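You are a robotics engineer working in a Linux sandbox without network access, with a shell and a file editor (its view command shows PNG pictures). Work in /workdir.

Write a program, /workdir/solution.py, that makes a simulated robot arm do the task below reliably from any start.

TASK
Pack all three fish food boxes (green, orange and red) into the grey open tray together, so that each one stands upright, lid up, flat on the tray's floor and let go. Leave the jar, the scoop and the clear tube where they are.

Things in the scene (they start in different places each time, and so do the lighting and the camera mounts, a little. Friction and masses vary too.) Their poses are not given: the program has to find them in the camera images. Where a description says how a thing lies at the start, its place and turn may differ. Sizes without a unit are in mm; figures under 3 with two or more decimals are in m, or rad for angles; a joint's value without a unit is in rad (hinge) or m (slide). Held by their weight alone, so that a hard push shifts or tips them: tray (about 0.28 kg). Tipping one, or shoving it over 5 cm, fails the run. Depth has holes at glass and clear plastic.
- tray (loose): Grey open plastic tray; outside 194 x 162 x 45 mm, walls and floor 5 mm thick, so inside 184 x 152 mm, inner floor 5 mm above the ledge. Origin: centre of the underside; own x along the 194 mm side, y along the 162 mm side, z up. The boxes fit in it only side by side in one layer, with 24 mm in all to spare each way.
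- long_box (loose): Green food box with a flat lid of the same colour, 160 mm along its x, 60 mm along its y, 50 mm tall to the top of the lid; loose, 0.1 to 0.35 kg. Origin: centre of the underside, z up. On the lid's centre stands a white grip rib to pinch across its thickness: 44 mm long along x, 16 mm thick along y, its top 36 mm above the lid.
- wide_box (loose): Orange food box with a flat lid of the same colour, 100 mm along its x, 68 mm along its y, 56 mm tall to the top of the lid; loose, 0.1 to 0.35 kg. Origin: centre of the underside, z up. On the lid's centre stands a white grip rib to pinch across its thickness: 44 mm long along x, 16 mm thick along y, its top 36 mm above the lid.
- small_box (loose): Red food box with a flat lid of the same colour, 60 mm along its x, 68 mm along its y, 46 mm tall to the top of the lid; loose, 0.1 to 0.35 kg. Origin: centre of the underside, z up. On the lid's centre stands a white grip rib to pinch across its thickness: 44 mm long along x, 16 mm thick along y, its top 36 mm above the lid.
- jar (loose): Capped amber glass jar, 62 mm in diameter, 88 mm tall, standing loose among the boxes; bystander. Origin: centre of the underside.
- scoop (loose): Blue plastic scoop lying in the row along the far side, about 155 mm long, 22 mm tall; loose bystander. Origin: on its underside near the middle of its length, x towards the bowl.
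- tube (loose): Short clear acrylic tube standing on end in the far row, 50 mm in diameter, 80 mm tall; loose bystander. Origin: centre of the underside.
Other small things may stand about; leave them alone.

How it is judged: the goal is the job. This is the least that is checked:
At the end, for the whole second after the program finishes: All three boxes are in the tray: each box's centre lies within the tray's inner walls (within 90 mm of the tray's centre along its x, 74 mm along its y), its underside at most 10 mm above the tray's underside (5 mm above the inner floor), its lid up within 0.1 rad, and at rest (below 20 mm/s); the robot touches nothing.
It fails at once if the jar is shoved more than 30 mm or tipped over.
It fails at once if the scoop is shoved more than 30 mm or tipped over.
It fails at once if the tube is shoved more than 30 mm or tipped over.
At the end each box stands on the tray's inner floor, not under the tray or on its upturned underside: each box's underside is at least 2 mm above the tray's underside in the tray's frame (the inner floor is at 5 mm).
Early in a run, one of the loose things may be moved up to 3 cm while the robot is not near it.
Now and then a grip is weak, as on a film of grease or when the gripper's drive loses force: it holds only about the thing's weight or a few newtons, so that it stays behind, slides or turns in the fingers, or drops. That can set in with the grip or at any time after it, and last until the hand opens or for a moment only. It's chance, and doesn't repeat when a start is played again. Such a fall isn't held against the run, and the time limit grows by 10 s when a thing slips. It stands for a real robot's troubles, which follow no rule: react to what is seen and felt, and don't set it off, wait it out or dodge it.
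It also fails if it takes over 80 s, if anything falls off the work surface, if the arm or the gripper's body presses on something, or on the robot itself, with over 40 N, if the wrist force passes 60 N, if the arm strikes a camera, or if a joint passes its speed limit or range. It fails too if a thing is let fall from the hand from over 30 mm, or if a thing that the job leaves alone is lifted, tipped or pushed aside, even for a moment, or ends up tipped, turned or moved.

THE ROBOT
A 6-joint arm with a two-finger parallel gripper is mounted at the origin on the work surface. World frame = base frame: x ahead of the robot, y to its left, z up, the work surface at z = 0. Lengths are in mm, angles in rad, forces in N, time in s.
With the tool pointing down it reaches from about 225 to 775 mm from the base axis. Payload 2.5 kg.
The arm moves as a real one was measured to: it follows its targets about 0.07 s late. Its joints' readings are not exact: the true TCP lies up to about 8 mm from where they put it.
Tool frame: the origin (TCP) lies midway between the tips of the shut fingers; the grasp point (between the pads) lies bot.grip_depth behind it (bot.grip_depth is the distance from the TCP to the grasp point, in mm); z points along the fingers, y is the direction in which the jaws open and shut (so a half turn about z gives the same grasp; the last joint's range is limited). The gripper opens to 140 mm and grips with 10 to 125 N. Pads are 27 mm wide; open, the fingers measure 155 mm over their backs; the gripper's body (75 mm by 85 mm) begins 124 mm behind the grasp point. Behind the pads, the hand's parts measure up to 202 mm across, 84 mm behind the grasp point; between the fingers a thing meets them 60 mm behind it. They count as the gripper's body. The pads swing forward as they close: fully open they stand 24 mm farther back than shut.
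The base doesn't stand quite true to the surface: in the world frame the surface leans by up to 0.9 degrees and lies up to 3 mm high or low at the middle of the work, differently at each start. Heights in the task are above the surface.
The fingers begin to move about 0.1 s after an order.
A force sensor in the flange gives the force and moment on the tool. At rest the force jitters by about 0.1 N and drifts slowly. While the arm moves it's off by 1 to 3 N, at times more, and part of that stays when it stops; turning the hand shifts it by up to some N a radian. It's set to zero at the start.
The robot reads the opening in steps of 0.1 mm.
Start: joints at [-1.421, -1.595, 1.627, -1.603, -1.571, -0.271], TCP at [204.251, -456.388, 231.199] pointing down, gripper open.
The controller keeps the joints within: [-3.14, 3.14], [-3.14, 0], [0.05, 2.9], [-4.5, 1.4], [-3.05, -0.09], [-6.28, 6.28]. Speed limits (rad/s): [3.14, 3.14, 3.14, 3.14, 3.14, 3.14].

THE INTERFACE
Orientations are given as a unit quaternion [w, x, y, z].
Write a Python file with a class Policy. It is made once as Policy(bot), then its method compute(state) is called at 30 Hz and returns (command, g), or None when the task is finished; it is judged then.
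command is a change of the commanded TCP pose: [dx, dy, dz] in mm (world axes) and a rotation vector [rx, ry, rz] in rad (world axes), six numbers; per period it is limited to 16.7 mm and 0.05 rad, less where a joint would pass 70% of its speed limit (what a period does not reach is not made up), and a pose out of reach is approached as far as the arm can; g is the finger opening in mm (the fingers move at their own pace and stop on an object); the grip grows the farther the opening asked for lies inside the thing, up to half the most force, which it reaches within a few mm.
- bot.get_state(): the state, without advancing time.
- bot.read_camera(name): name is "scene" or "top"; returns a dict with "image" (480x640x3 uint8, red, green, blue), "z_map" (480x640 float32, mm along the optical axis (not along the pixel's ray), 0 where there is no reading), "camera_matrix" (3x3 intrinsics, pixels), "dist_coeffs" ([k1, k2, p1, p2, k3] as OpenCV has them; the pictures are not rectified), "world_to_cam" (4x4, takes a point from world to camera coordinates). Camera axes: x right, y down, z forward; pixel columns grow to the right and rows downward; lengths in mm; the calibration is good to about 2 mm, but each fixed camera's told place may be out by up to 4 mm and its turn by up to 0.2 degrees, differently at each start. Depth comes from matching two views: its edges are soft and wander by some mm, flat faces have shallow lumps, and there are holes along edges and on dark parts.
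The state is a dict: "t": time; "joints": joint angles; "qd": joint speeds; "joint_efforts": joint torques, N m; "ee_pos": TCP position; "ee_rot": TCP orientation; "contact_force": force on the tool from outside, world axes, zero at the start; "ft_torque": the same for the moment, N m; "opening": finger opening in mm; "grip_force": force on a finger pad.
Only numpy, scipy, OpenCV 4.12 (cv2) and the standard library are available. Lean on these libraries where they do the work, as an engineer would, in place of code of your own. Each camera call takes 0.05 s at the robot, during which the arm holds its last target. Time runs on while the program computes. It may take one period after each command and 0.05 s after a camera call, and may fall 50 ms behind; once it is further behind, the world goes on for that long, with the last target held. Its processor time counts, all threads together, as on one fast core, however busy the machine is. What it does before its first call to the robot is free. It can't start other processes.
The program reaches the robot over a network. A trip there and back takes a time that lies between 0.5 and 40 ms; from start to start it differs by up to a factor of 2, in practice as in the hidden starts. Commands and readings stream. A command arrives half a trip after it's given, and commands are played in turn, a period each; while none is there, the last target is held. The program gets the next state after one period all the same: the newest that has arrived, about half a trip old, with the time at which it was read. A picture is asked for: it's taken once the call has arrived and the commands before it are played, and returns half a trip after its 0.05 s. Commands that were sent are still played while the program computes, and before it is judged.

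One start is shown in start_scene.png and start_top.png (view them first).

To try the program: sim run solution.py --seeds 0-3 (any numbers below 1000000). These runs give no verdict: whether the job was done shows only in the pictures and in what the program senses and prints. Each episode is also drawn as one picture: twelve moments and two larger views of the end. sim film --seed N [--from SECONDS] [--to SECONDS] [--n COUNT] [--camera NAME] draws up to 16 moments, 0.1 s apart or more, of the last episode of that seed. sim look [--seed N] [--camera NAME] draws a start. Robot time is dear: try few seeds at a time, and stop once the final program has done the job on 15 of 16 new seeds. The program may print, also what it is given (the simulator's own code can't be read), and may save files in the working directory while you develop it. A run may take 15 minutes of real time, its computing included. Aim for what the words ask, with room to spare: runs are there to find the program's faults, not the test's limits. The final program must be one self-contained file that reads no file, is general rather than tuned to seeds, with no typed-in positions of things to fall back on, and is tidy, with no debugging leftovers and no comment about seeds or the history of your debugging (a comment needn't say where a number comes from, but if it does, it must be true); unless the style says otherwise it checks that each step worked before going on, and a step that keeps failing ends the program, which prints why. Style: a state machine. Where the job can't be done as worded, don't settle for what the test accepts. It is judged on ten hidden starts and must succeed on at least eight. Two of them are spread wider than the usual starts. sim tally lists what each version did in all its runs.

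```bash
cd /workdir; ls -la; sim --help; nproc; python3 -V
```

View /workdir/start_scene.png

View /workdir/start_top.png

```text
total 752
drwxr-xr-x  3 agent agent   4096 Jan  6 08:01 .
drwxr-xr-x 23 root  root    4096 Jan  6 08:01 ..
drwxr-xr-x  2 agent agent   4096 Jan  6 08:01 pics
-rw-r--r--  1 agent agent 384673 Jan  1  1970 start_scene.png
-rw-r--r--  1 agent agent 369403 Jan  1  1970 start_top.png
usage: sim [-h] {run,look,film,tally} ...

positional arguments:
  {run,look,film,tally}

options:
  -h, --help            show this help message and exit
4
Python 3.13.15
```

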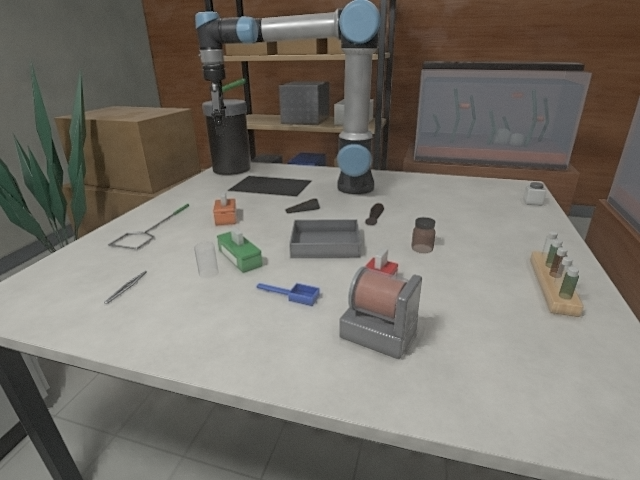

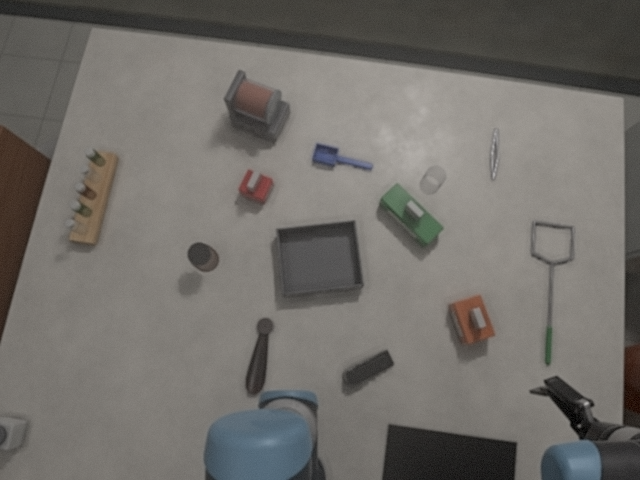

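```bash
cd /workdir; for c in run look film tally; do sim $c -h; done; ls pics; python3 -c "import matplotlib; print('mpl')"; python3 -c "import scipy,numpy;print(scipy.__version__,numpy.__version__)"; sim tally
```

```text
usage: sim run [-h] [--seeds SEEDS] [--film] program

positional arguments:
  program

options:
  -h, --help     show this help message and exit
  --seeds SEEDS
  --film
usage: sim look [-h] [--seed SEED] [--camera CAMERA]

options:
  -h, --help       show this help message and exit
  --seed SEED
  --camera CAMERA
usage: sim film [-h] [--seed SEED] [--from START] [--to STOP] [--n N]
                [--camera CAMERA]

options:
  -h, --help       show this help message and exit
  --seed SEED
  --from START
  --to STOP
  --n N
  --camera CAMERA
usage: sim tally [-h] [program]

positional arguments:
  program

options:
  -h, --help  show this help message and exit
1.16.1 2.3.5
no runs yet
Traceback (most recent call last):
  File "<string>", line 1, in <module>
    import matplotlib; print('mpl')
    ^^^^^^^^^^^^^^^^^
ModuleNotFoundError: No module named 'matplotlib'
```

```bash
cd /workdir; mkdir -p data; cat > cap.py <<'E'
import numpy as np, pickle, os, time
class Policy:
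    def __init__(s,bot):
        s.bot=bot
    def compute(s,st):
        d={'st':st,'gd':s.bot.grip_depth}
        for c in('top','scene'):
            d[c]=[s.bot.read_camera(c) for _ in range(3)]
        print(st, s.bot.grip_depth, s.bot.get_state()['t'], [a for a in dir(s.bot) if a[0]!='_'])
        pickle.dump(d,open('/workdir/data/cap_%d.pkl'%time.time_ns(),'wb'))
        return None
E
time sim run cap.py --seeds 0-7; ls data pics
```

```text
seed 0: ran (1.68 s)
  peaks (forces smoothed over 0.04 s; joint_speed as a share of its limit): {'wrist_N': 0.02, 'joint_speed': 0.0}
  printed:
    {'t': 0.0, 'joints': array([-1.421328, -1.594512,  1.627248, -1.603488, -1.5708  , -0.271368]), 'qd': array([ 2.47295867e-04, -3.37806583e-04, -1.43659799e-03,  5.94505631e-04,
           -1.64522497e-03, -5.93430172e-05]), 'joint_efforts': array([-1.39706426e-01, -2.24511644e+01, -2.37093698e+01, -2.65591500e+00,
            8.23590834e-03,  6.25636474e-03]), 'ee_pos': array([ 204.23529177, -456.37171458,  231.17983608]), 'ee_rot': array([-1.53802381e-05,  8.39203179e-01, -5.43818007e-01, -1.60635479e-05]), 'contact_force': array([0., 0., 0.]), 'ft_torque': array([-8.28329200e-05, -1.16548565e-03,  7.05014389e-04]), 'grip_force': 0.0, 'opening': 139.977} 18.8 0.375 ['Unreachable', 'get_state', 'grip_depth', 'read_camera']
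seed 1: ran (1.67 s)
  peaks (forces smoothed over 0.04 s; joint_speed as a share of its limit): {'wrist_N': 0.02, 'joint_speed': 0.0}
  printed:
    {'t': 0.0, 'joints': array([-1.421292, -1.594488,  1.6272  , -1.603524, -1.570788, -0.271284]), 'qd': array([-3.07229670e-04,  8.93042292e-05, -1.62752791e-04, -5.01799830e-04,
            8.14892679e-04,  7.31855532e-04]), 'joint_efforts': array([ 2.88950597e-01, -2.27788666e+01, -2.36810759e+01, -2.63955429e+00,
            5.13972547e-02,  1.46346008e-02]), 'ee_pos': array([ 204.26043917, -456.39453685,  231.19548051]), 'ee_rot': array([ 3.10888299e-06,  8.39190127e-01, -5.43838147e-01,  8.31150194e-06]), 'contact_force': array([0., 0., 0.]), 'ft_torque': array([0.01350864, 0.00900524, 0.0050902 ]), 'grip_force': 0.0, 'opening': 139.977} 18.8 0.3667 ['Unreachable', 'get_state', 'grip_depth', 'read_camera']
seed 2: ran (1.66 s)
  peaks (forces smoothed over 0.04 s; joint_speed as a share of its limit): {'wrist_N': 0.02, 'joint_speed': 0.0}
  printed:
    {'t': 0.0, 'joints': array([-1.421256, -1.594488,  1.627224, -1.603488, -1.570824, -0.27126 ]), 'qd': array([-6.54743454e-05, -6.32884774e-05,  3.17678278e-04,  6.09623401e-04,
            4.97388269e-04, -5.11146383e-04]), 'joint_efforts': array([-2.38670606e-01, -2.24167652e+01, -2.37138562e+01, -2.65927797e+00,
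            3.73596957e-03, -1.13743183e-02]), 'ee_pos': array([ 204.26150853, -456.36832131,  231.18007796]), 'ee_rot': array([-7.42531460e-06,  8.39193390e-01, -5.43833112e-01, -2.50505980e-05]), 'contact_force': array([0., 0., 0.]), 'ft_torque': array([-0.00020737,  0.00196251,  0.00147992]), 'grip_force': 0.0, 'opening': 139.977} 18.8 0.3583 ['Unreachable', 'get_state', 'grip_depth', 'read_camera']
seed 3: ran (1.66 s)
  peaks (forces smoothed over 0.04 s; joint_speed as a share of its limit): {'wrist_N': 0.03, 'joint_speed': 0.0}
  printed:
    {'t': 0.0, 'joints': array([-1.42128 , -1.594488,  1.6272  , -1.6035  , -1.570752, -0.271296]), 'qd': array([-0.00041404,  0.00040282,  0.00042978,  0.00024896,  0.00013903,
           -0.00041971]), 'joint_efforts': array([-3.77519069e-01, -2.27773088e+01, -2.36943330e+01, -2.62606659e+00,
           -1.02482795e-02, -2.23898141e-03]), 'ee_pos': array([ 204.27692762, -456.38208099,  231.19308081]), 'ee_rot': array([-1.78068338e-05,  8.39196653e-01, -5.43828077e-01,  1.38371506e-05]), 'contact_force': array([0., 0., 0.]), 'ft_torque': array([-0.0106346 ,  0.00166567,  0.00810703]), 'grip_force': 0.0, 'opening': 139.977} 18.8 0.3583 ['Unreachable', 'get_state', 'grip_depth', 'read_camera']
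seed 4: ran (1.67 s)
  peaks (forces smoothed over 0.04 s; joint_speed as a share of its limit): {'wrist_N': 0.02, 'joint_speed': 0.0}
  printed:
    {'t': 0.0, 'joints': array([-1.421292, -1.594488,  1.627212, -1.603476, -1.570788, -0.271308]), 'qd': array([-1.43455037e-04,  2.25406433e-04,  2.36808442e-04, -6.10785308e-04,
           -7.26208907e-05,  1.24683671e-04]), 'joint_efforts': array([ 2.45786262e-01, -2.29078292e+01, -2.36863265e+01, -2.63113348e+00,
            1.49023470e-02, -8.63251333e-03]), 'ee_pos': array([ 204.25734315, -456.3739828 ,  231.18477932]), 'ee_rot': array([-1.93560172e-05,  8.39196653e-01, -5.43828077e-01, -1.15712862e-05]), 'contact_force': array([0., 0., 0.]), 'ft_torque': array([ 0.0018865 , -0.00352837,  0.01651106]), 'grip_force': 0.0, 'opening': 139.977} 18.8 0.3667 ['Unreachable', 'get_state', 'grip_depth', 'read_camera']
seed 5: ran (1.66 s)
  peaks (forces smoothed over 0.04 s; joint_speed as a share of its limit): {'wrist_N': 0.03, 'joint_speed': 0.0}
  printed:
    {'t': 0.0, 'joints': array([-1.42128 , -1.594512,  1.627212, -1.603548, -1.570776, -0.271344]), 'qd': array([ 0.00067725,  0.00068211, -0.00024865, -0.00079172,  0.00028398,
            0.00041555]), 'joint_efforts': array([-2.30412449e-01, -2.23331196e+01, -2.37408693e+01, -2.65107972e+00,
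           -9.77846553e-03,  7.36174112e-03]), 'ee_pos': array([ 204.27034418, -456.39378071,  231.20354072]), 'ee_rot': array([ 1.26117293e-05,  8.39209705e-01, -5.43807936e-01,  2.47339637e-05]), 'contact_force': array([0., 0., 0.]), 'ft_torque': array([-0.0158901 , -0.00558872, -0.00135565]), 'grip_force': 0.0, 'opening': 139.977} 18.8 0.3583 ['Unreachable', 'get_state', 'grip_depth', 'read_camera']
seed 6: ran (1.67 s)
  peaks (forces smoothed over 0.04 s; joint_speed as a share of its limit): {'wrist_N': 0.03, 'joint_speed': 0.0}
  printed:
    {'t': 0.0, 'joints': array([-1.421328, -1.594524,  1.627212, -1.603512, -1.570836, -0.27126 ]), 'qd': array([-3.11198736e-04,  9.10468476e-04,  1.74899507e-04, -7.86480622e-04,
           -5.40555250e-04,  6.20654081e-05]), 'joint_efforts': array([ 1.74908190e-01, -2.26734112e+01, -2.36991940e+01, -2.62718394e+00,
            4.61970664e-02,  7.02973309e-03]), 'ee_pos': array([ 204.22606985, -456.39360717,  231.2057211 ]), 'ee_rot': array([ 2.35082174e-05,  8.39173811e-01, -5.43863323e-01, -5.68384410e-06]), 'contact_force': array([0., 0., 0.]), 'ft_torque': array([ 0.00196539, -0.01063391,  0.00733247]), 'grip_force': 0.0, 'opening': 139.977} 18.8 0.3667 ['Unreachable', 'get_state', 'grip_depth', 'read_camera']
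seed 7: ran (1.66 s)
  peaks (forces smoothed over 0.04 s; joint_speed as a share of its limit): {'wrist_N': 0.02, 'joint_speed': 0.0}
  printed:
    {'t': 0.0, 'joints': array([-1.421316, -1.594488,  1.6272  , -1.60356 , -1.570788, -0.271332]), 'qd': array([-4.03318228e-04,  5.12140115e-06,  6.54512742e-05,  1.32275056e-04,
            4.78531214e-04, -3.53131860e-04]), 'joint_efforts': array([-3.63613174e-01, -2.23663516e+01, -2.37297601e+01, -2.62518117e+00,
           -1.71707890e-02, -2.18815110e-02]), 'ee_pos': array([ 204.25132918, -456.41167998,  231.19908093]), 'ee_rot': array([ 1.65884685e-05,  8.39196653e-01, -5.43828077e-01,  2.02407170e-05]), 'contact_force': array([0., 0., 0.]), 'ft_torque': array([ 0.01253126, -0.00436787, -0.01157016]), 'grip_force': 0.0, 'opening': 139.977} 18.8 0.3583 ['Unreachable', 'get_state', 'grip_depth', 'read_camera']
8 run
data:
cap_1799222504168750720.pkl
cap_1799222504274154704.pkl
cap_1799222504280414175.pkl
cap_1799222504297933008.pkl
cap_1799222509550291973.pkl
cap_1799222509552708673.pkl
cap_1799222509753940355.pkl
cap_1799222510178698180.pkl

pics:

real	0m11.641s
user	0m0.034s
sys	0m0.007s
```

```bash
cd /workdir; cat > v.py <<'E'
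import pickle,glob,numpy as np,cv2
np.set_printoptions(precision=4,suppress=True)
F=sorted(glob.glob('data/cap_*.pkl'))
D=[pickle.load(open(f,'rb')) for f in F]
for c in('top','scene'):
    for d in D[:2]:
        x=d[c][0];print(c,x.keys(),x['camera_matrix'],x['dist_coeffs'],x['world_to_cam'],np.linalg.inv(x['world_to_cam'])[:3,3],sep='\n')
    cv2.imwrite(f'pics/all_{c}.png',np.vstack([np.hstack([d[c][0]['image'][:,:,::-1] for d in D[i:i+3]]+[np.zeros((480,640,3),np.uint8)]*(3-len(D[i:i+3]))) for i in(0,3,6)]))
def cloud(x):
    u,v=np.meshgrid(np.arange(640.),np.arange(480.))
    n=cv2.undistortPoints(np.dstack([u,v]).reshape(-1,1,2),x['camera_matrix'],np.array(x['dist_coeffs'])).reshape(480,640,2)
    z=x['z_map'];P=np.dstack([n*z[...,None],z]);T=np.linalg.inv(x['world_to_cam'])
    return P@T[:3,:3].T+T[:3,3]
out=[]
for c,sl in(('top',np.s_[120:380,180:520]),('scene',np.s_[130:390,140:480])):
    x=D[0][c][0];P=cloud(x)
    h=cv2.applyColorMap(np.clip((P[...,2]+10)*2.2,0,255).astype(np.uint8),cv2.COLORMAP_TURBO);h[x['z_map']==0]=0
    out.append(np.hstack([cv2.resize(a[sl],None,fx=3,fy=3,interpolation=cv2.INTER_NEAREST) for a in(x['image'][:,:,::-1],h)]))
    print((x['z_map']-D[0][c][1]['z_map'])[250:256,400:406], (x['image'].astype(float)-D[0][c][1]['image']).std())
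cv2.imwrite('pics/z.png',np.vstack(out))
E
python3 v.py
```

View /workdir/pics/all_top.png

View /workdir/pics/z.png

View /workdir/pics/all_scene.png

```text
top
dict_keys(['image', 'z_map', 'camera_matrix', 'dist_coeffs', 'world_to_cam'])
[[477.2058   0.     318.5508]
 [  0.     477.2058 237.5535]
 [  0.       0.       1.    ]]
[-0.0442  0.      0.      0.      0.    ]
[[   0.0886   -0.9961    0.004   -29.017 ]
 [  -0.972    -0.0873   -0.2182  526.6757]
 [   0.2177    0.0154   -0.9759 1078.9088]
 [   0.        0.        0.        1.    ]]
[ 279.6094    0.4256 1167.9435]
top
dict_keys(['image', 'z_map', 'camera_matrix', 'dist_coeffs', 'world_to_cam'])
[[477.2058   0.     318.5508]
 [  0.     477.2058 237.5535]
 [  0.       0.       1.    ]]
[-0.0442  0.      0.      0.      0.    ]
[[  -0.0224   -0.9997   -0.0105    3.6044]
 [  -0.973     0.0242   -0.2295  545.7927]
 [   0.2296    0.0051   -0.9733 1052.582 ]
 [   0.        0.        0.        1.    ]]
[ 289.4337  -14.924  1149.7117]
scene
dict_keys(['image', 'z_map', 'camera_matrix', 'dist_coeffs', 'world_to_cam'])
[[387.8425   0.     318.9308]
 [  0.     387.8425 237.9509]
 [  0.       0.       1.    ]]
[-0.0356  0.      0.      0.      0.    ]
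[[  -0.2981    0.9545   -0.007   171.4003]
 [   0.45      0.1341   -0.8829 -230.7743]
 [  -0.8418   -0.2663   -0.4695 1567.3676]
 [   0.        0.        0.        1.    ]]
[1474.3539  284.6966  533.3895]
scene
dict_keys(['image', 'z_map', 'camera_matrix', 'dist_coeffs', 'world_to_cam'])
[[387.8425   0.     318.9308]
 [  0.     387.8425 237.9509]
 [  0.       0.       1.    ]]
[-0.0356  0.      0.      0.      0.    ]
[[  -0.3041    0.9525    0.0145  157.4619]
 [   0.4379    0.1533   -0.8859 -210.6065]
 [  -0.8461   -0.263    -0.4637 1564.5805]
 [   0.        0.        0.        1.    ]]
[1463.8143  293.8453  536.6229]
[[ 5.6454 -3.9503 -1.1696  2.274   0.0059 -4.0886]
 [ 3.6836  2.4481 -2.4641 -1.0811  0.2323 -0.261 ]
 [-6.7502  2.8134  1.1849  3.2032 -2.7317 -2.5581]
 [-5.2437  3.7404  6.5221  7.1493  1.3441 -0.429 ]
 [-0.3973 -1.8242  1.5424  0.2435 -0.7969 -4.2117]
 [ 1.1821  5.8315  1.3109  2.9384  0.3423 -2.0077]] 2.6807105120804136
[[  0.     -30.5839  -9.6134   1.8276   1.7977   3.4893]
 [  0.       0.     -14.3792  -2.1356  -2.1763 912.1851]
 [  0.       0.       0.      -3.7391   2.4757   1.8574]
 [  0.       0.       0.       0.       0.      -2.993 ]
 [  0.       0.       0.       0.       0.       0.    ]
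 [  0.       0.       0.       0.       0.       0.    ]] 2.2084497763674986
```

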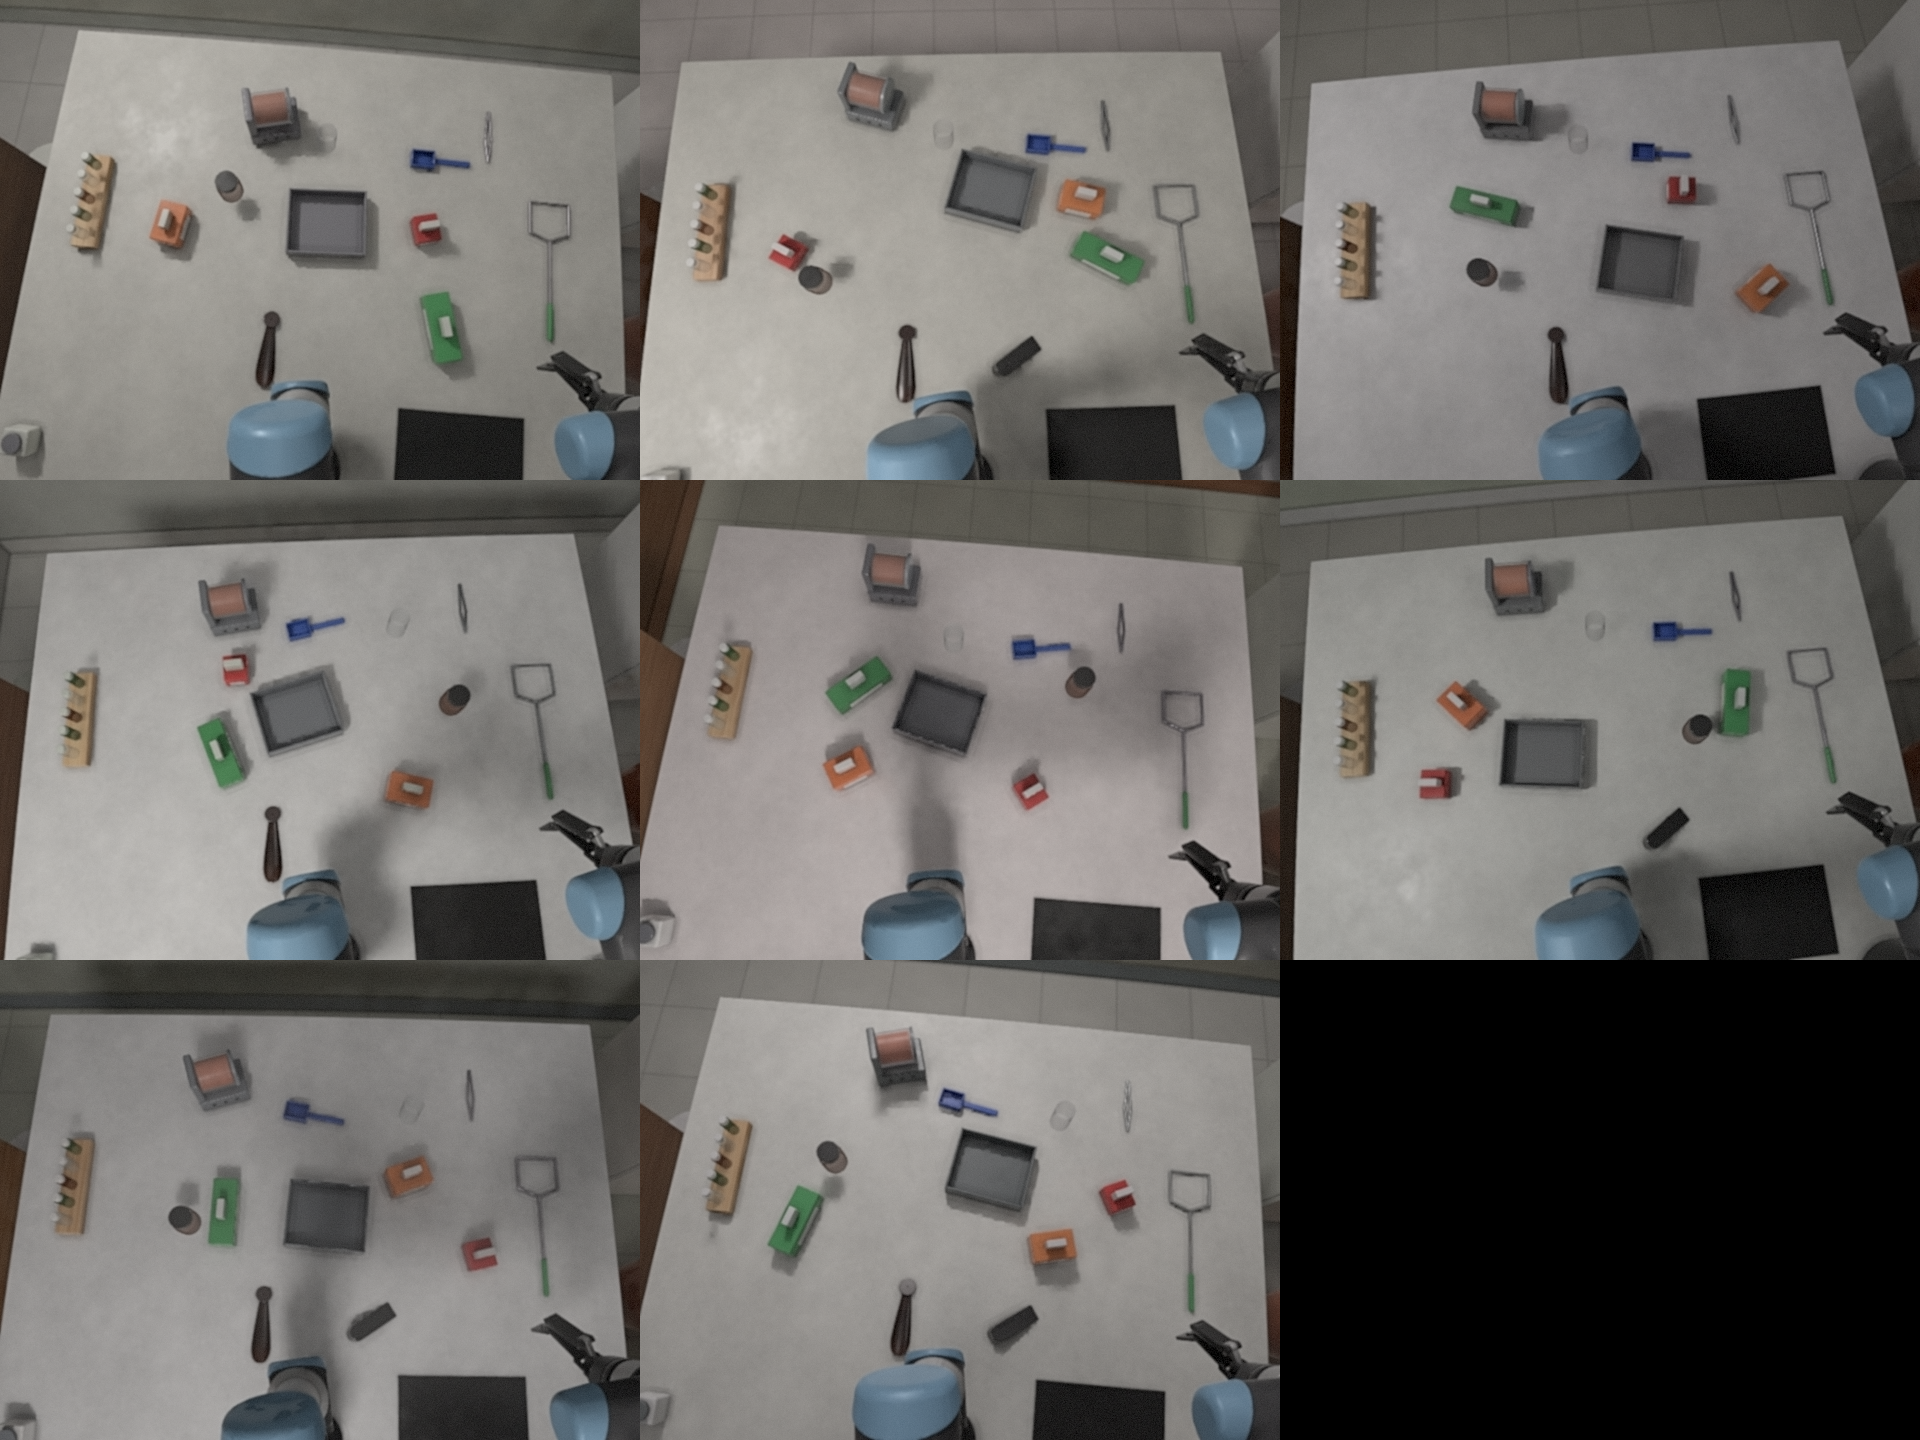

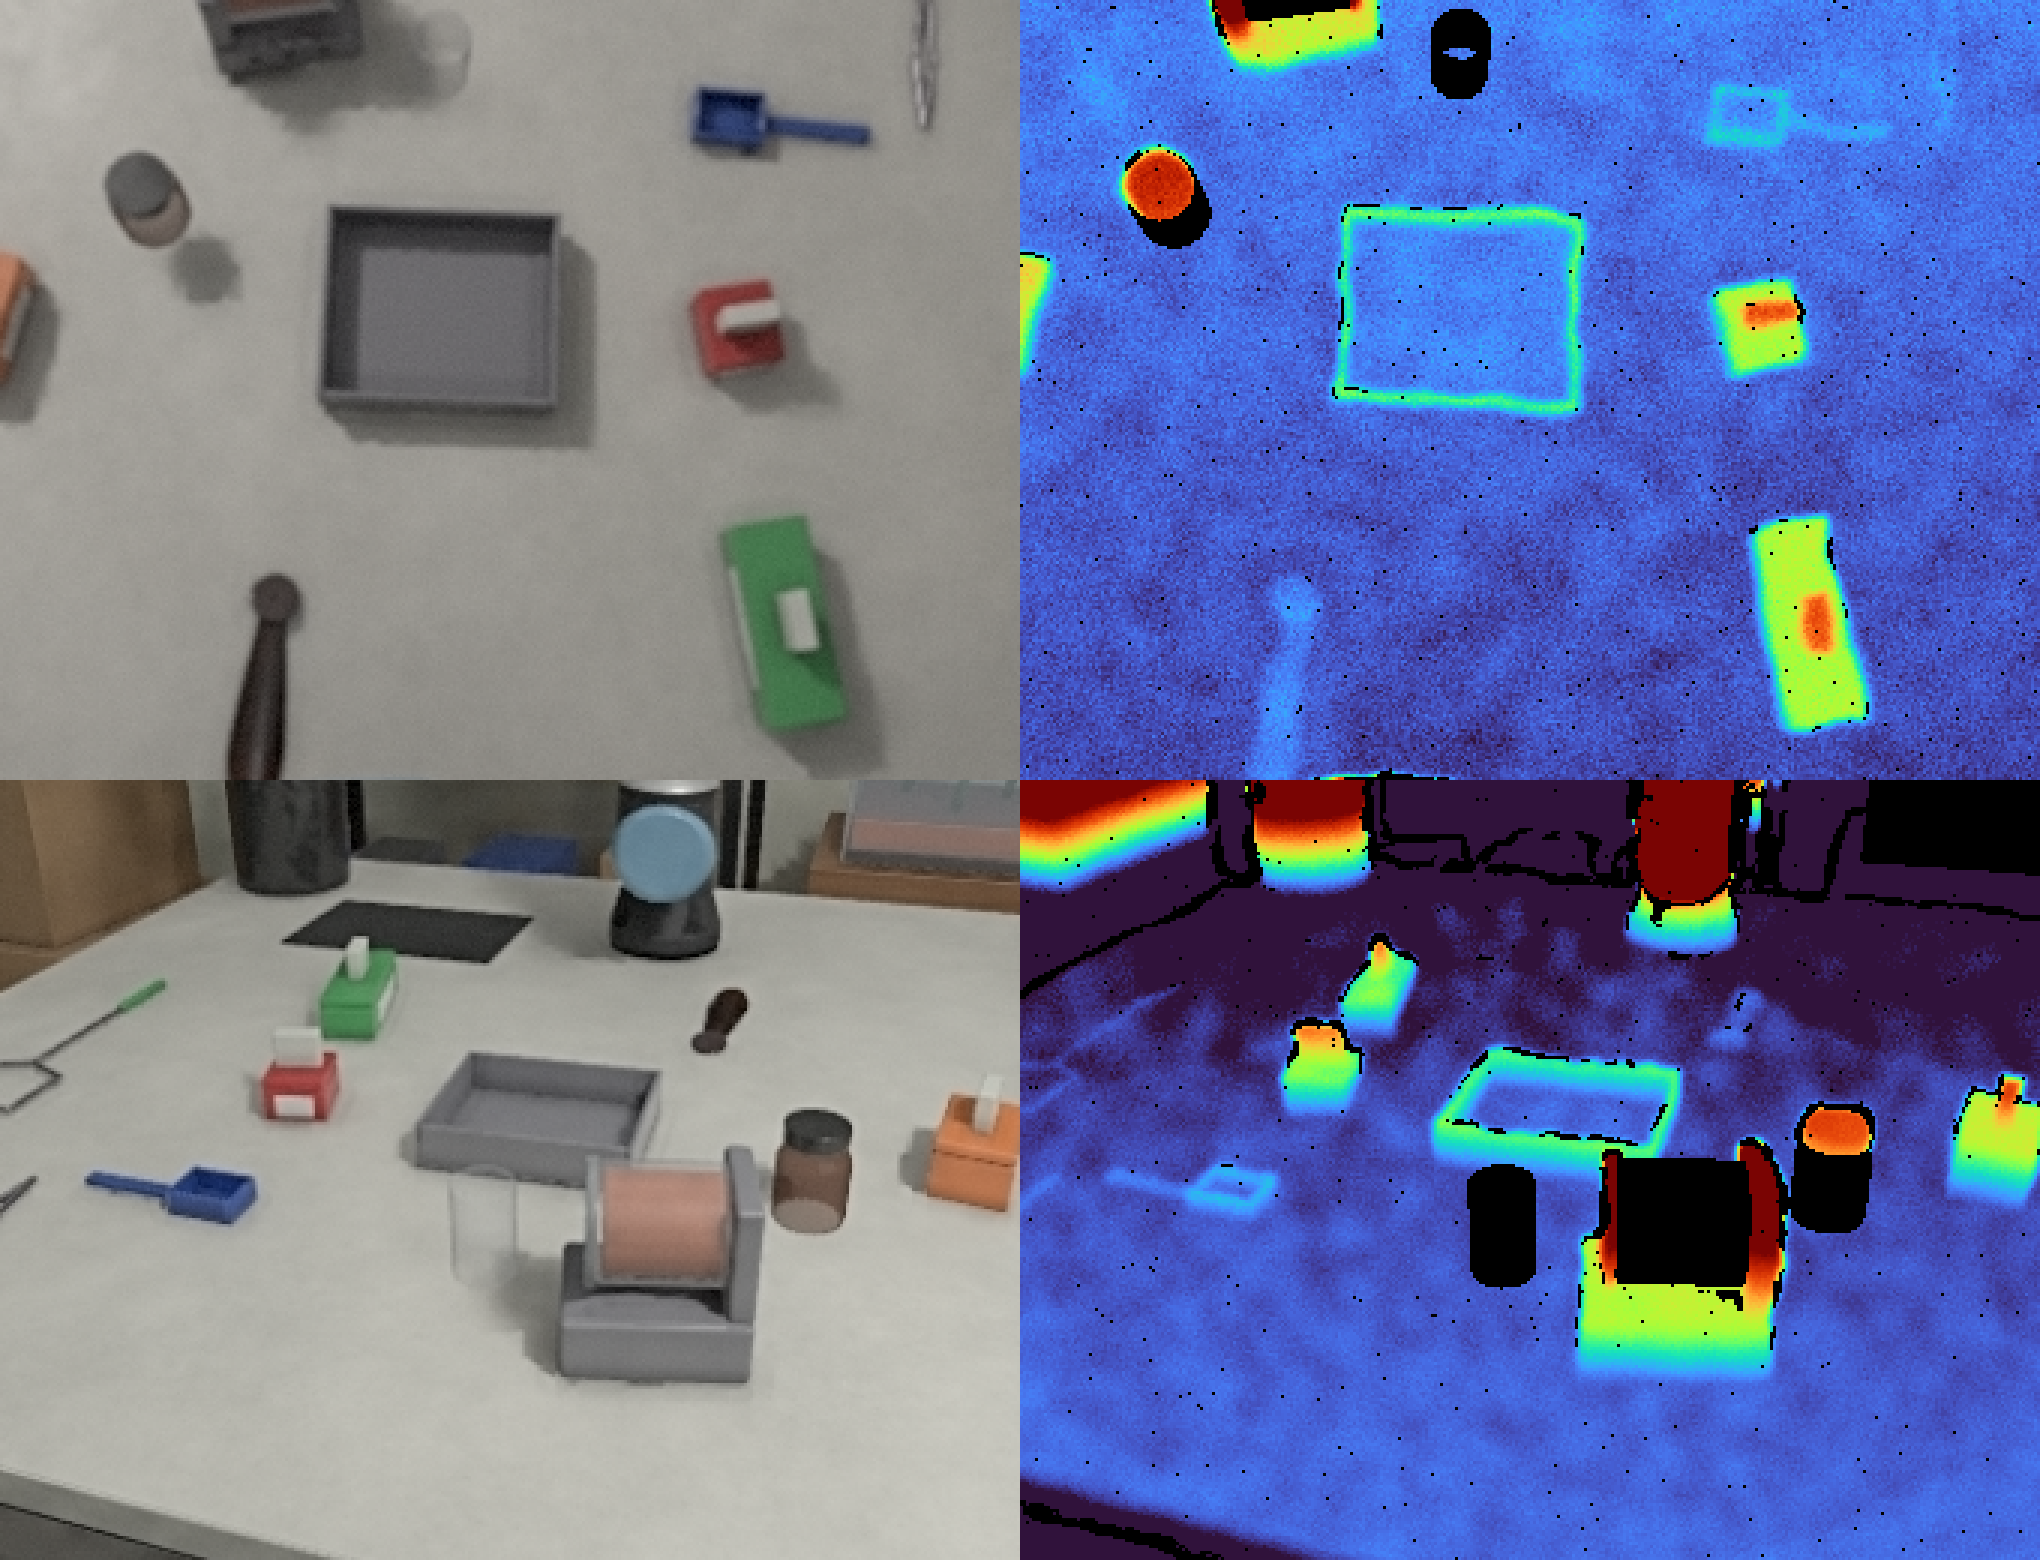

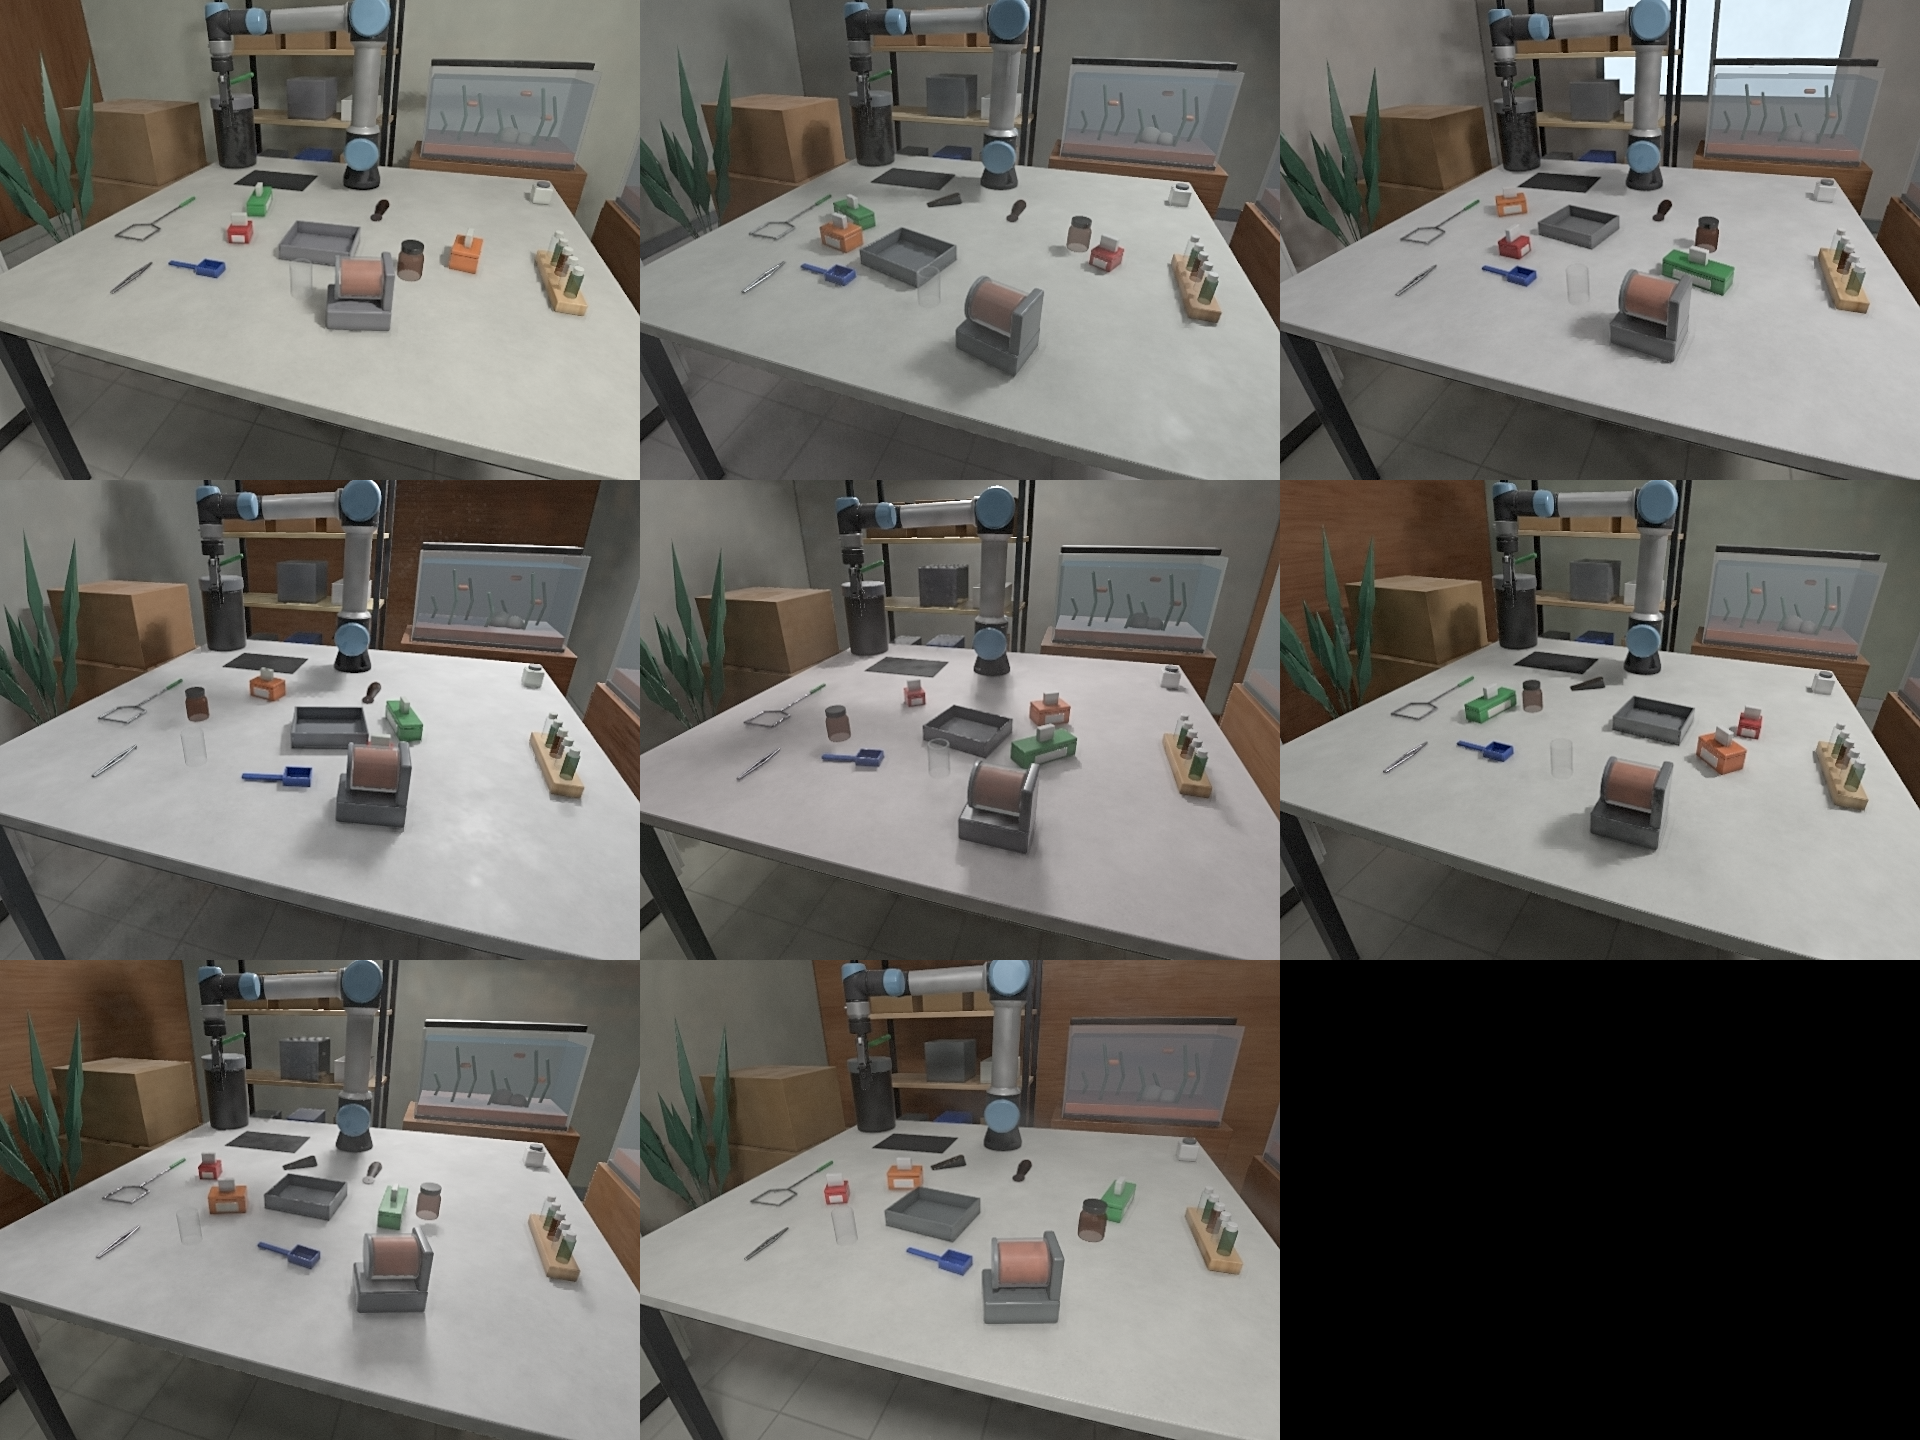

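```bash
cd /workdir; cat > v2.py <<'E'
exec(open('v.py').read().split("for c in('top','scene')")[0])
def cloud(x,z):
    u,v=np.meshgrid(np.arange(640.),np.arange(480.))
    n=cv2.undistortPoints(np.dstack([u,v]).reshape(-1,1,2),x['camera_matrix'],np.array(x['dist_coeffs'])).reshape(480,640,2)
    P=np.dstack([n*z[...,None],z]);T=np.linalg.inv(x['world_to_cam'])
    return P@T[:3,:3].T+T[:3,3]
rows=[]
for i,d in enumerate(D):
    r=[]
    for c in('top','scene'):
        x=d[c][0];P=cloud(x,x['z_map'])
        m=(x['z_map']>0)&(P[...,0]>200)&(P[...,0]<850)&(abs(P[...,1])<500)&(abs(P[...,2])<25)
        Q=P[m];A=np.c_[Q[:,0]-500,Q[:,1],np.ones(len(Q))];k=np.ones(len(Q),bool)
        for t in(10,7,6,6):
            p=np.linalg.lstsq(A[k],Q[k,2],rcond=None)[0];e=Q[:,2]-A@p;k=abs(e)<t
        H=P[...,2]-((P[...,0]-500)*p[0]+P[...,1]*p[1]+p[2])
        im=x['image'].astype(np.float32);im*=np.median(im[m],0).mean()/np.median(im[m],0)
        hsv=cv2.cvtColor(im/255,cv2.COLOR_RGB2HSV)
        s=''
        for nm,h0 in(('g',128),('o',20),('r',358)):
            mm=(abs((hsv[...,0]-h0+180)%360-180)<(25 if nm=='g' else 10))&(hsv[...,1]>.35)&(H>20)&(H<70)&(P[...,0]>200)&(P[...,0]<850)&(abs(P[...,1])<480)
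            if c=='top':
                mm=cv2.erode(mm.astype(np.uint8),np.ones((3,3)))>0
                s+=f' {nm} {np.median(P[mm][:,:2],0).round()} h{np.median(H[mm]):.1f} {np.median(hsv[mm],0).round(2)}'
        print(i,c,np.degrees(p[:2]).round(2),p[2].round(1),e[k].std().round(1),s)
        if i<3:
            h=cv2.applyColorMap(np.clip(cv2.GaussianBlur(H,(0,0),1.5)*16+128,0,255).astype(np.uint8),cv2.COLORMAP_TURBO);r.append(h)
    if r:rows.append(np.vstack(r))
cv2.imwrite('pics/z.png',np.hstack(rows))
E
python3 v2.py
```

View /workdir/pics/z.png

```text
0 top [0.87 0.12] 3.1 2.5  g [ 335. -282.] h49.9 [134.34   0.43   0.45] o [513. 366.] h55.5 [18.01  0.46  0.58] r [ 563. -232.] h44.9 [359.06   0.54   0.47]
0 scene [0.82 0.13] -3.4 2.2 
1 top [0.01 0.53] 2.6 2.5  g [ 491. -341.] h49.4 [134.24   0.4    0.45] o [ 628. -297.] h54.9 [20.44  0.53  0.61] r [517. 390.] h44.7 [359.     0.55   0.45]
1 scene [-0.23  0.55] 7.7 2.0 
2 top [0.28 0.59] -1.7 2.6  g [655. 226.] h50.0 [130.91   0.38   0.39] o [ 386. -369.] h54.4 [21.2   0.57  0.44] r [ 653. -212.] h45.5 [0.   0.56 0.36]
2 scene [0.07 0.76] -3.6 2.0 
3 top [-0.72  0.18] -4.5 2.6  g [454. 237.] h50.5 [131.43   0.42   0.47] o [ 361. -194.] h54.8 [18.96  0.53  0.45] r [667. 202.] h45.1 [0.66 0.56 0.56]
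3 scene [-0.68  0.03] -2.4 1.9 
4 top [-0.53 -0.15] -3.0 2.5  g [610. 255.] h49.0 [133.18   0.41   0.38] o [405. 257.] h56.2 [18.91  0.55  0.59] r [ 385. -173.] h46.4 [0.27 0.53 0.52]
4 scene [-0.68 -0.13] 7.3 2.1 
5 top [-0.01  0.78] 3.3 2.5  g [ 526. -334.] h49.3 [133.93   0.45   0.37] o [592. 311.] h54.8 [16.35  0.55  0.54] r [411. 386.] h45.1 [359.2    0.51   0.49]
5 scene [-0.17  0.64] 4.2 2.0 
6 top [-0.55 -0.05] 3.4 2.5  g [464. 220.] h48.3 [131.98   0.37   0.44] o [ 604. -211.] h54.9 [19.64  0.47  0.45] r [ 415. -385.] h45.3 [0.2  0.43 0.44]
6 scene [-0.58  0.08] 2.3 2.1 
7 top [0.52 0.65] 1.4 2.5  g [438. 391.] h49.0 [134.65   0.41   0.45] o [ 444. -207.] h56.7 [20.55  0.54  0.55] r [ 581. -360.] h44.2 [359.18   0.57   0.45]
7 scene [0.22 0.63] 4.1 2.0
```

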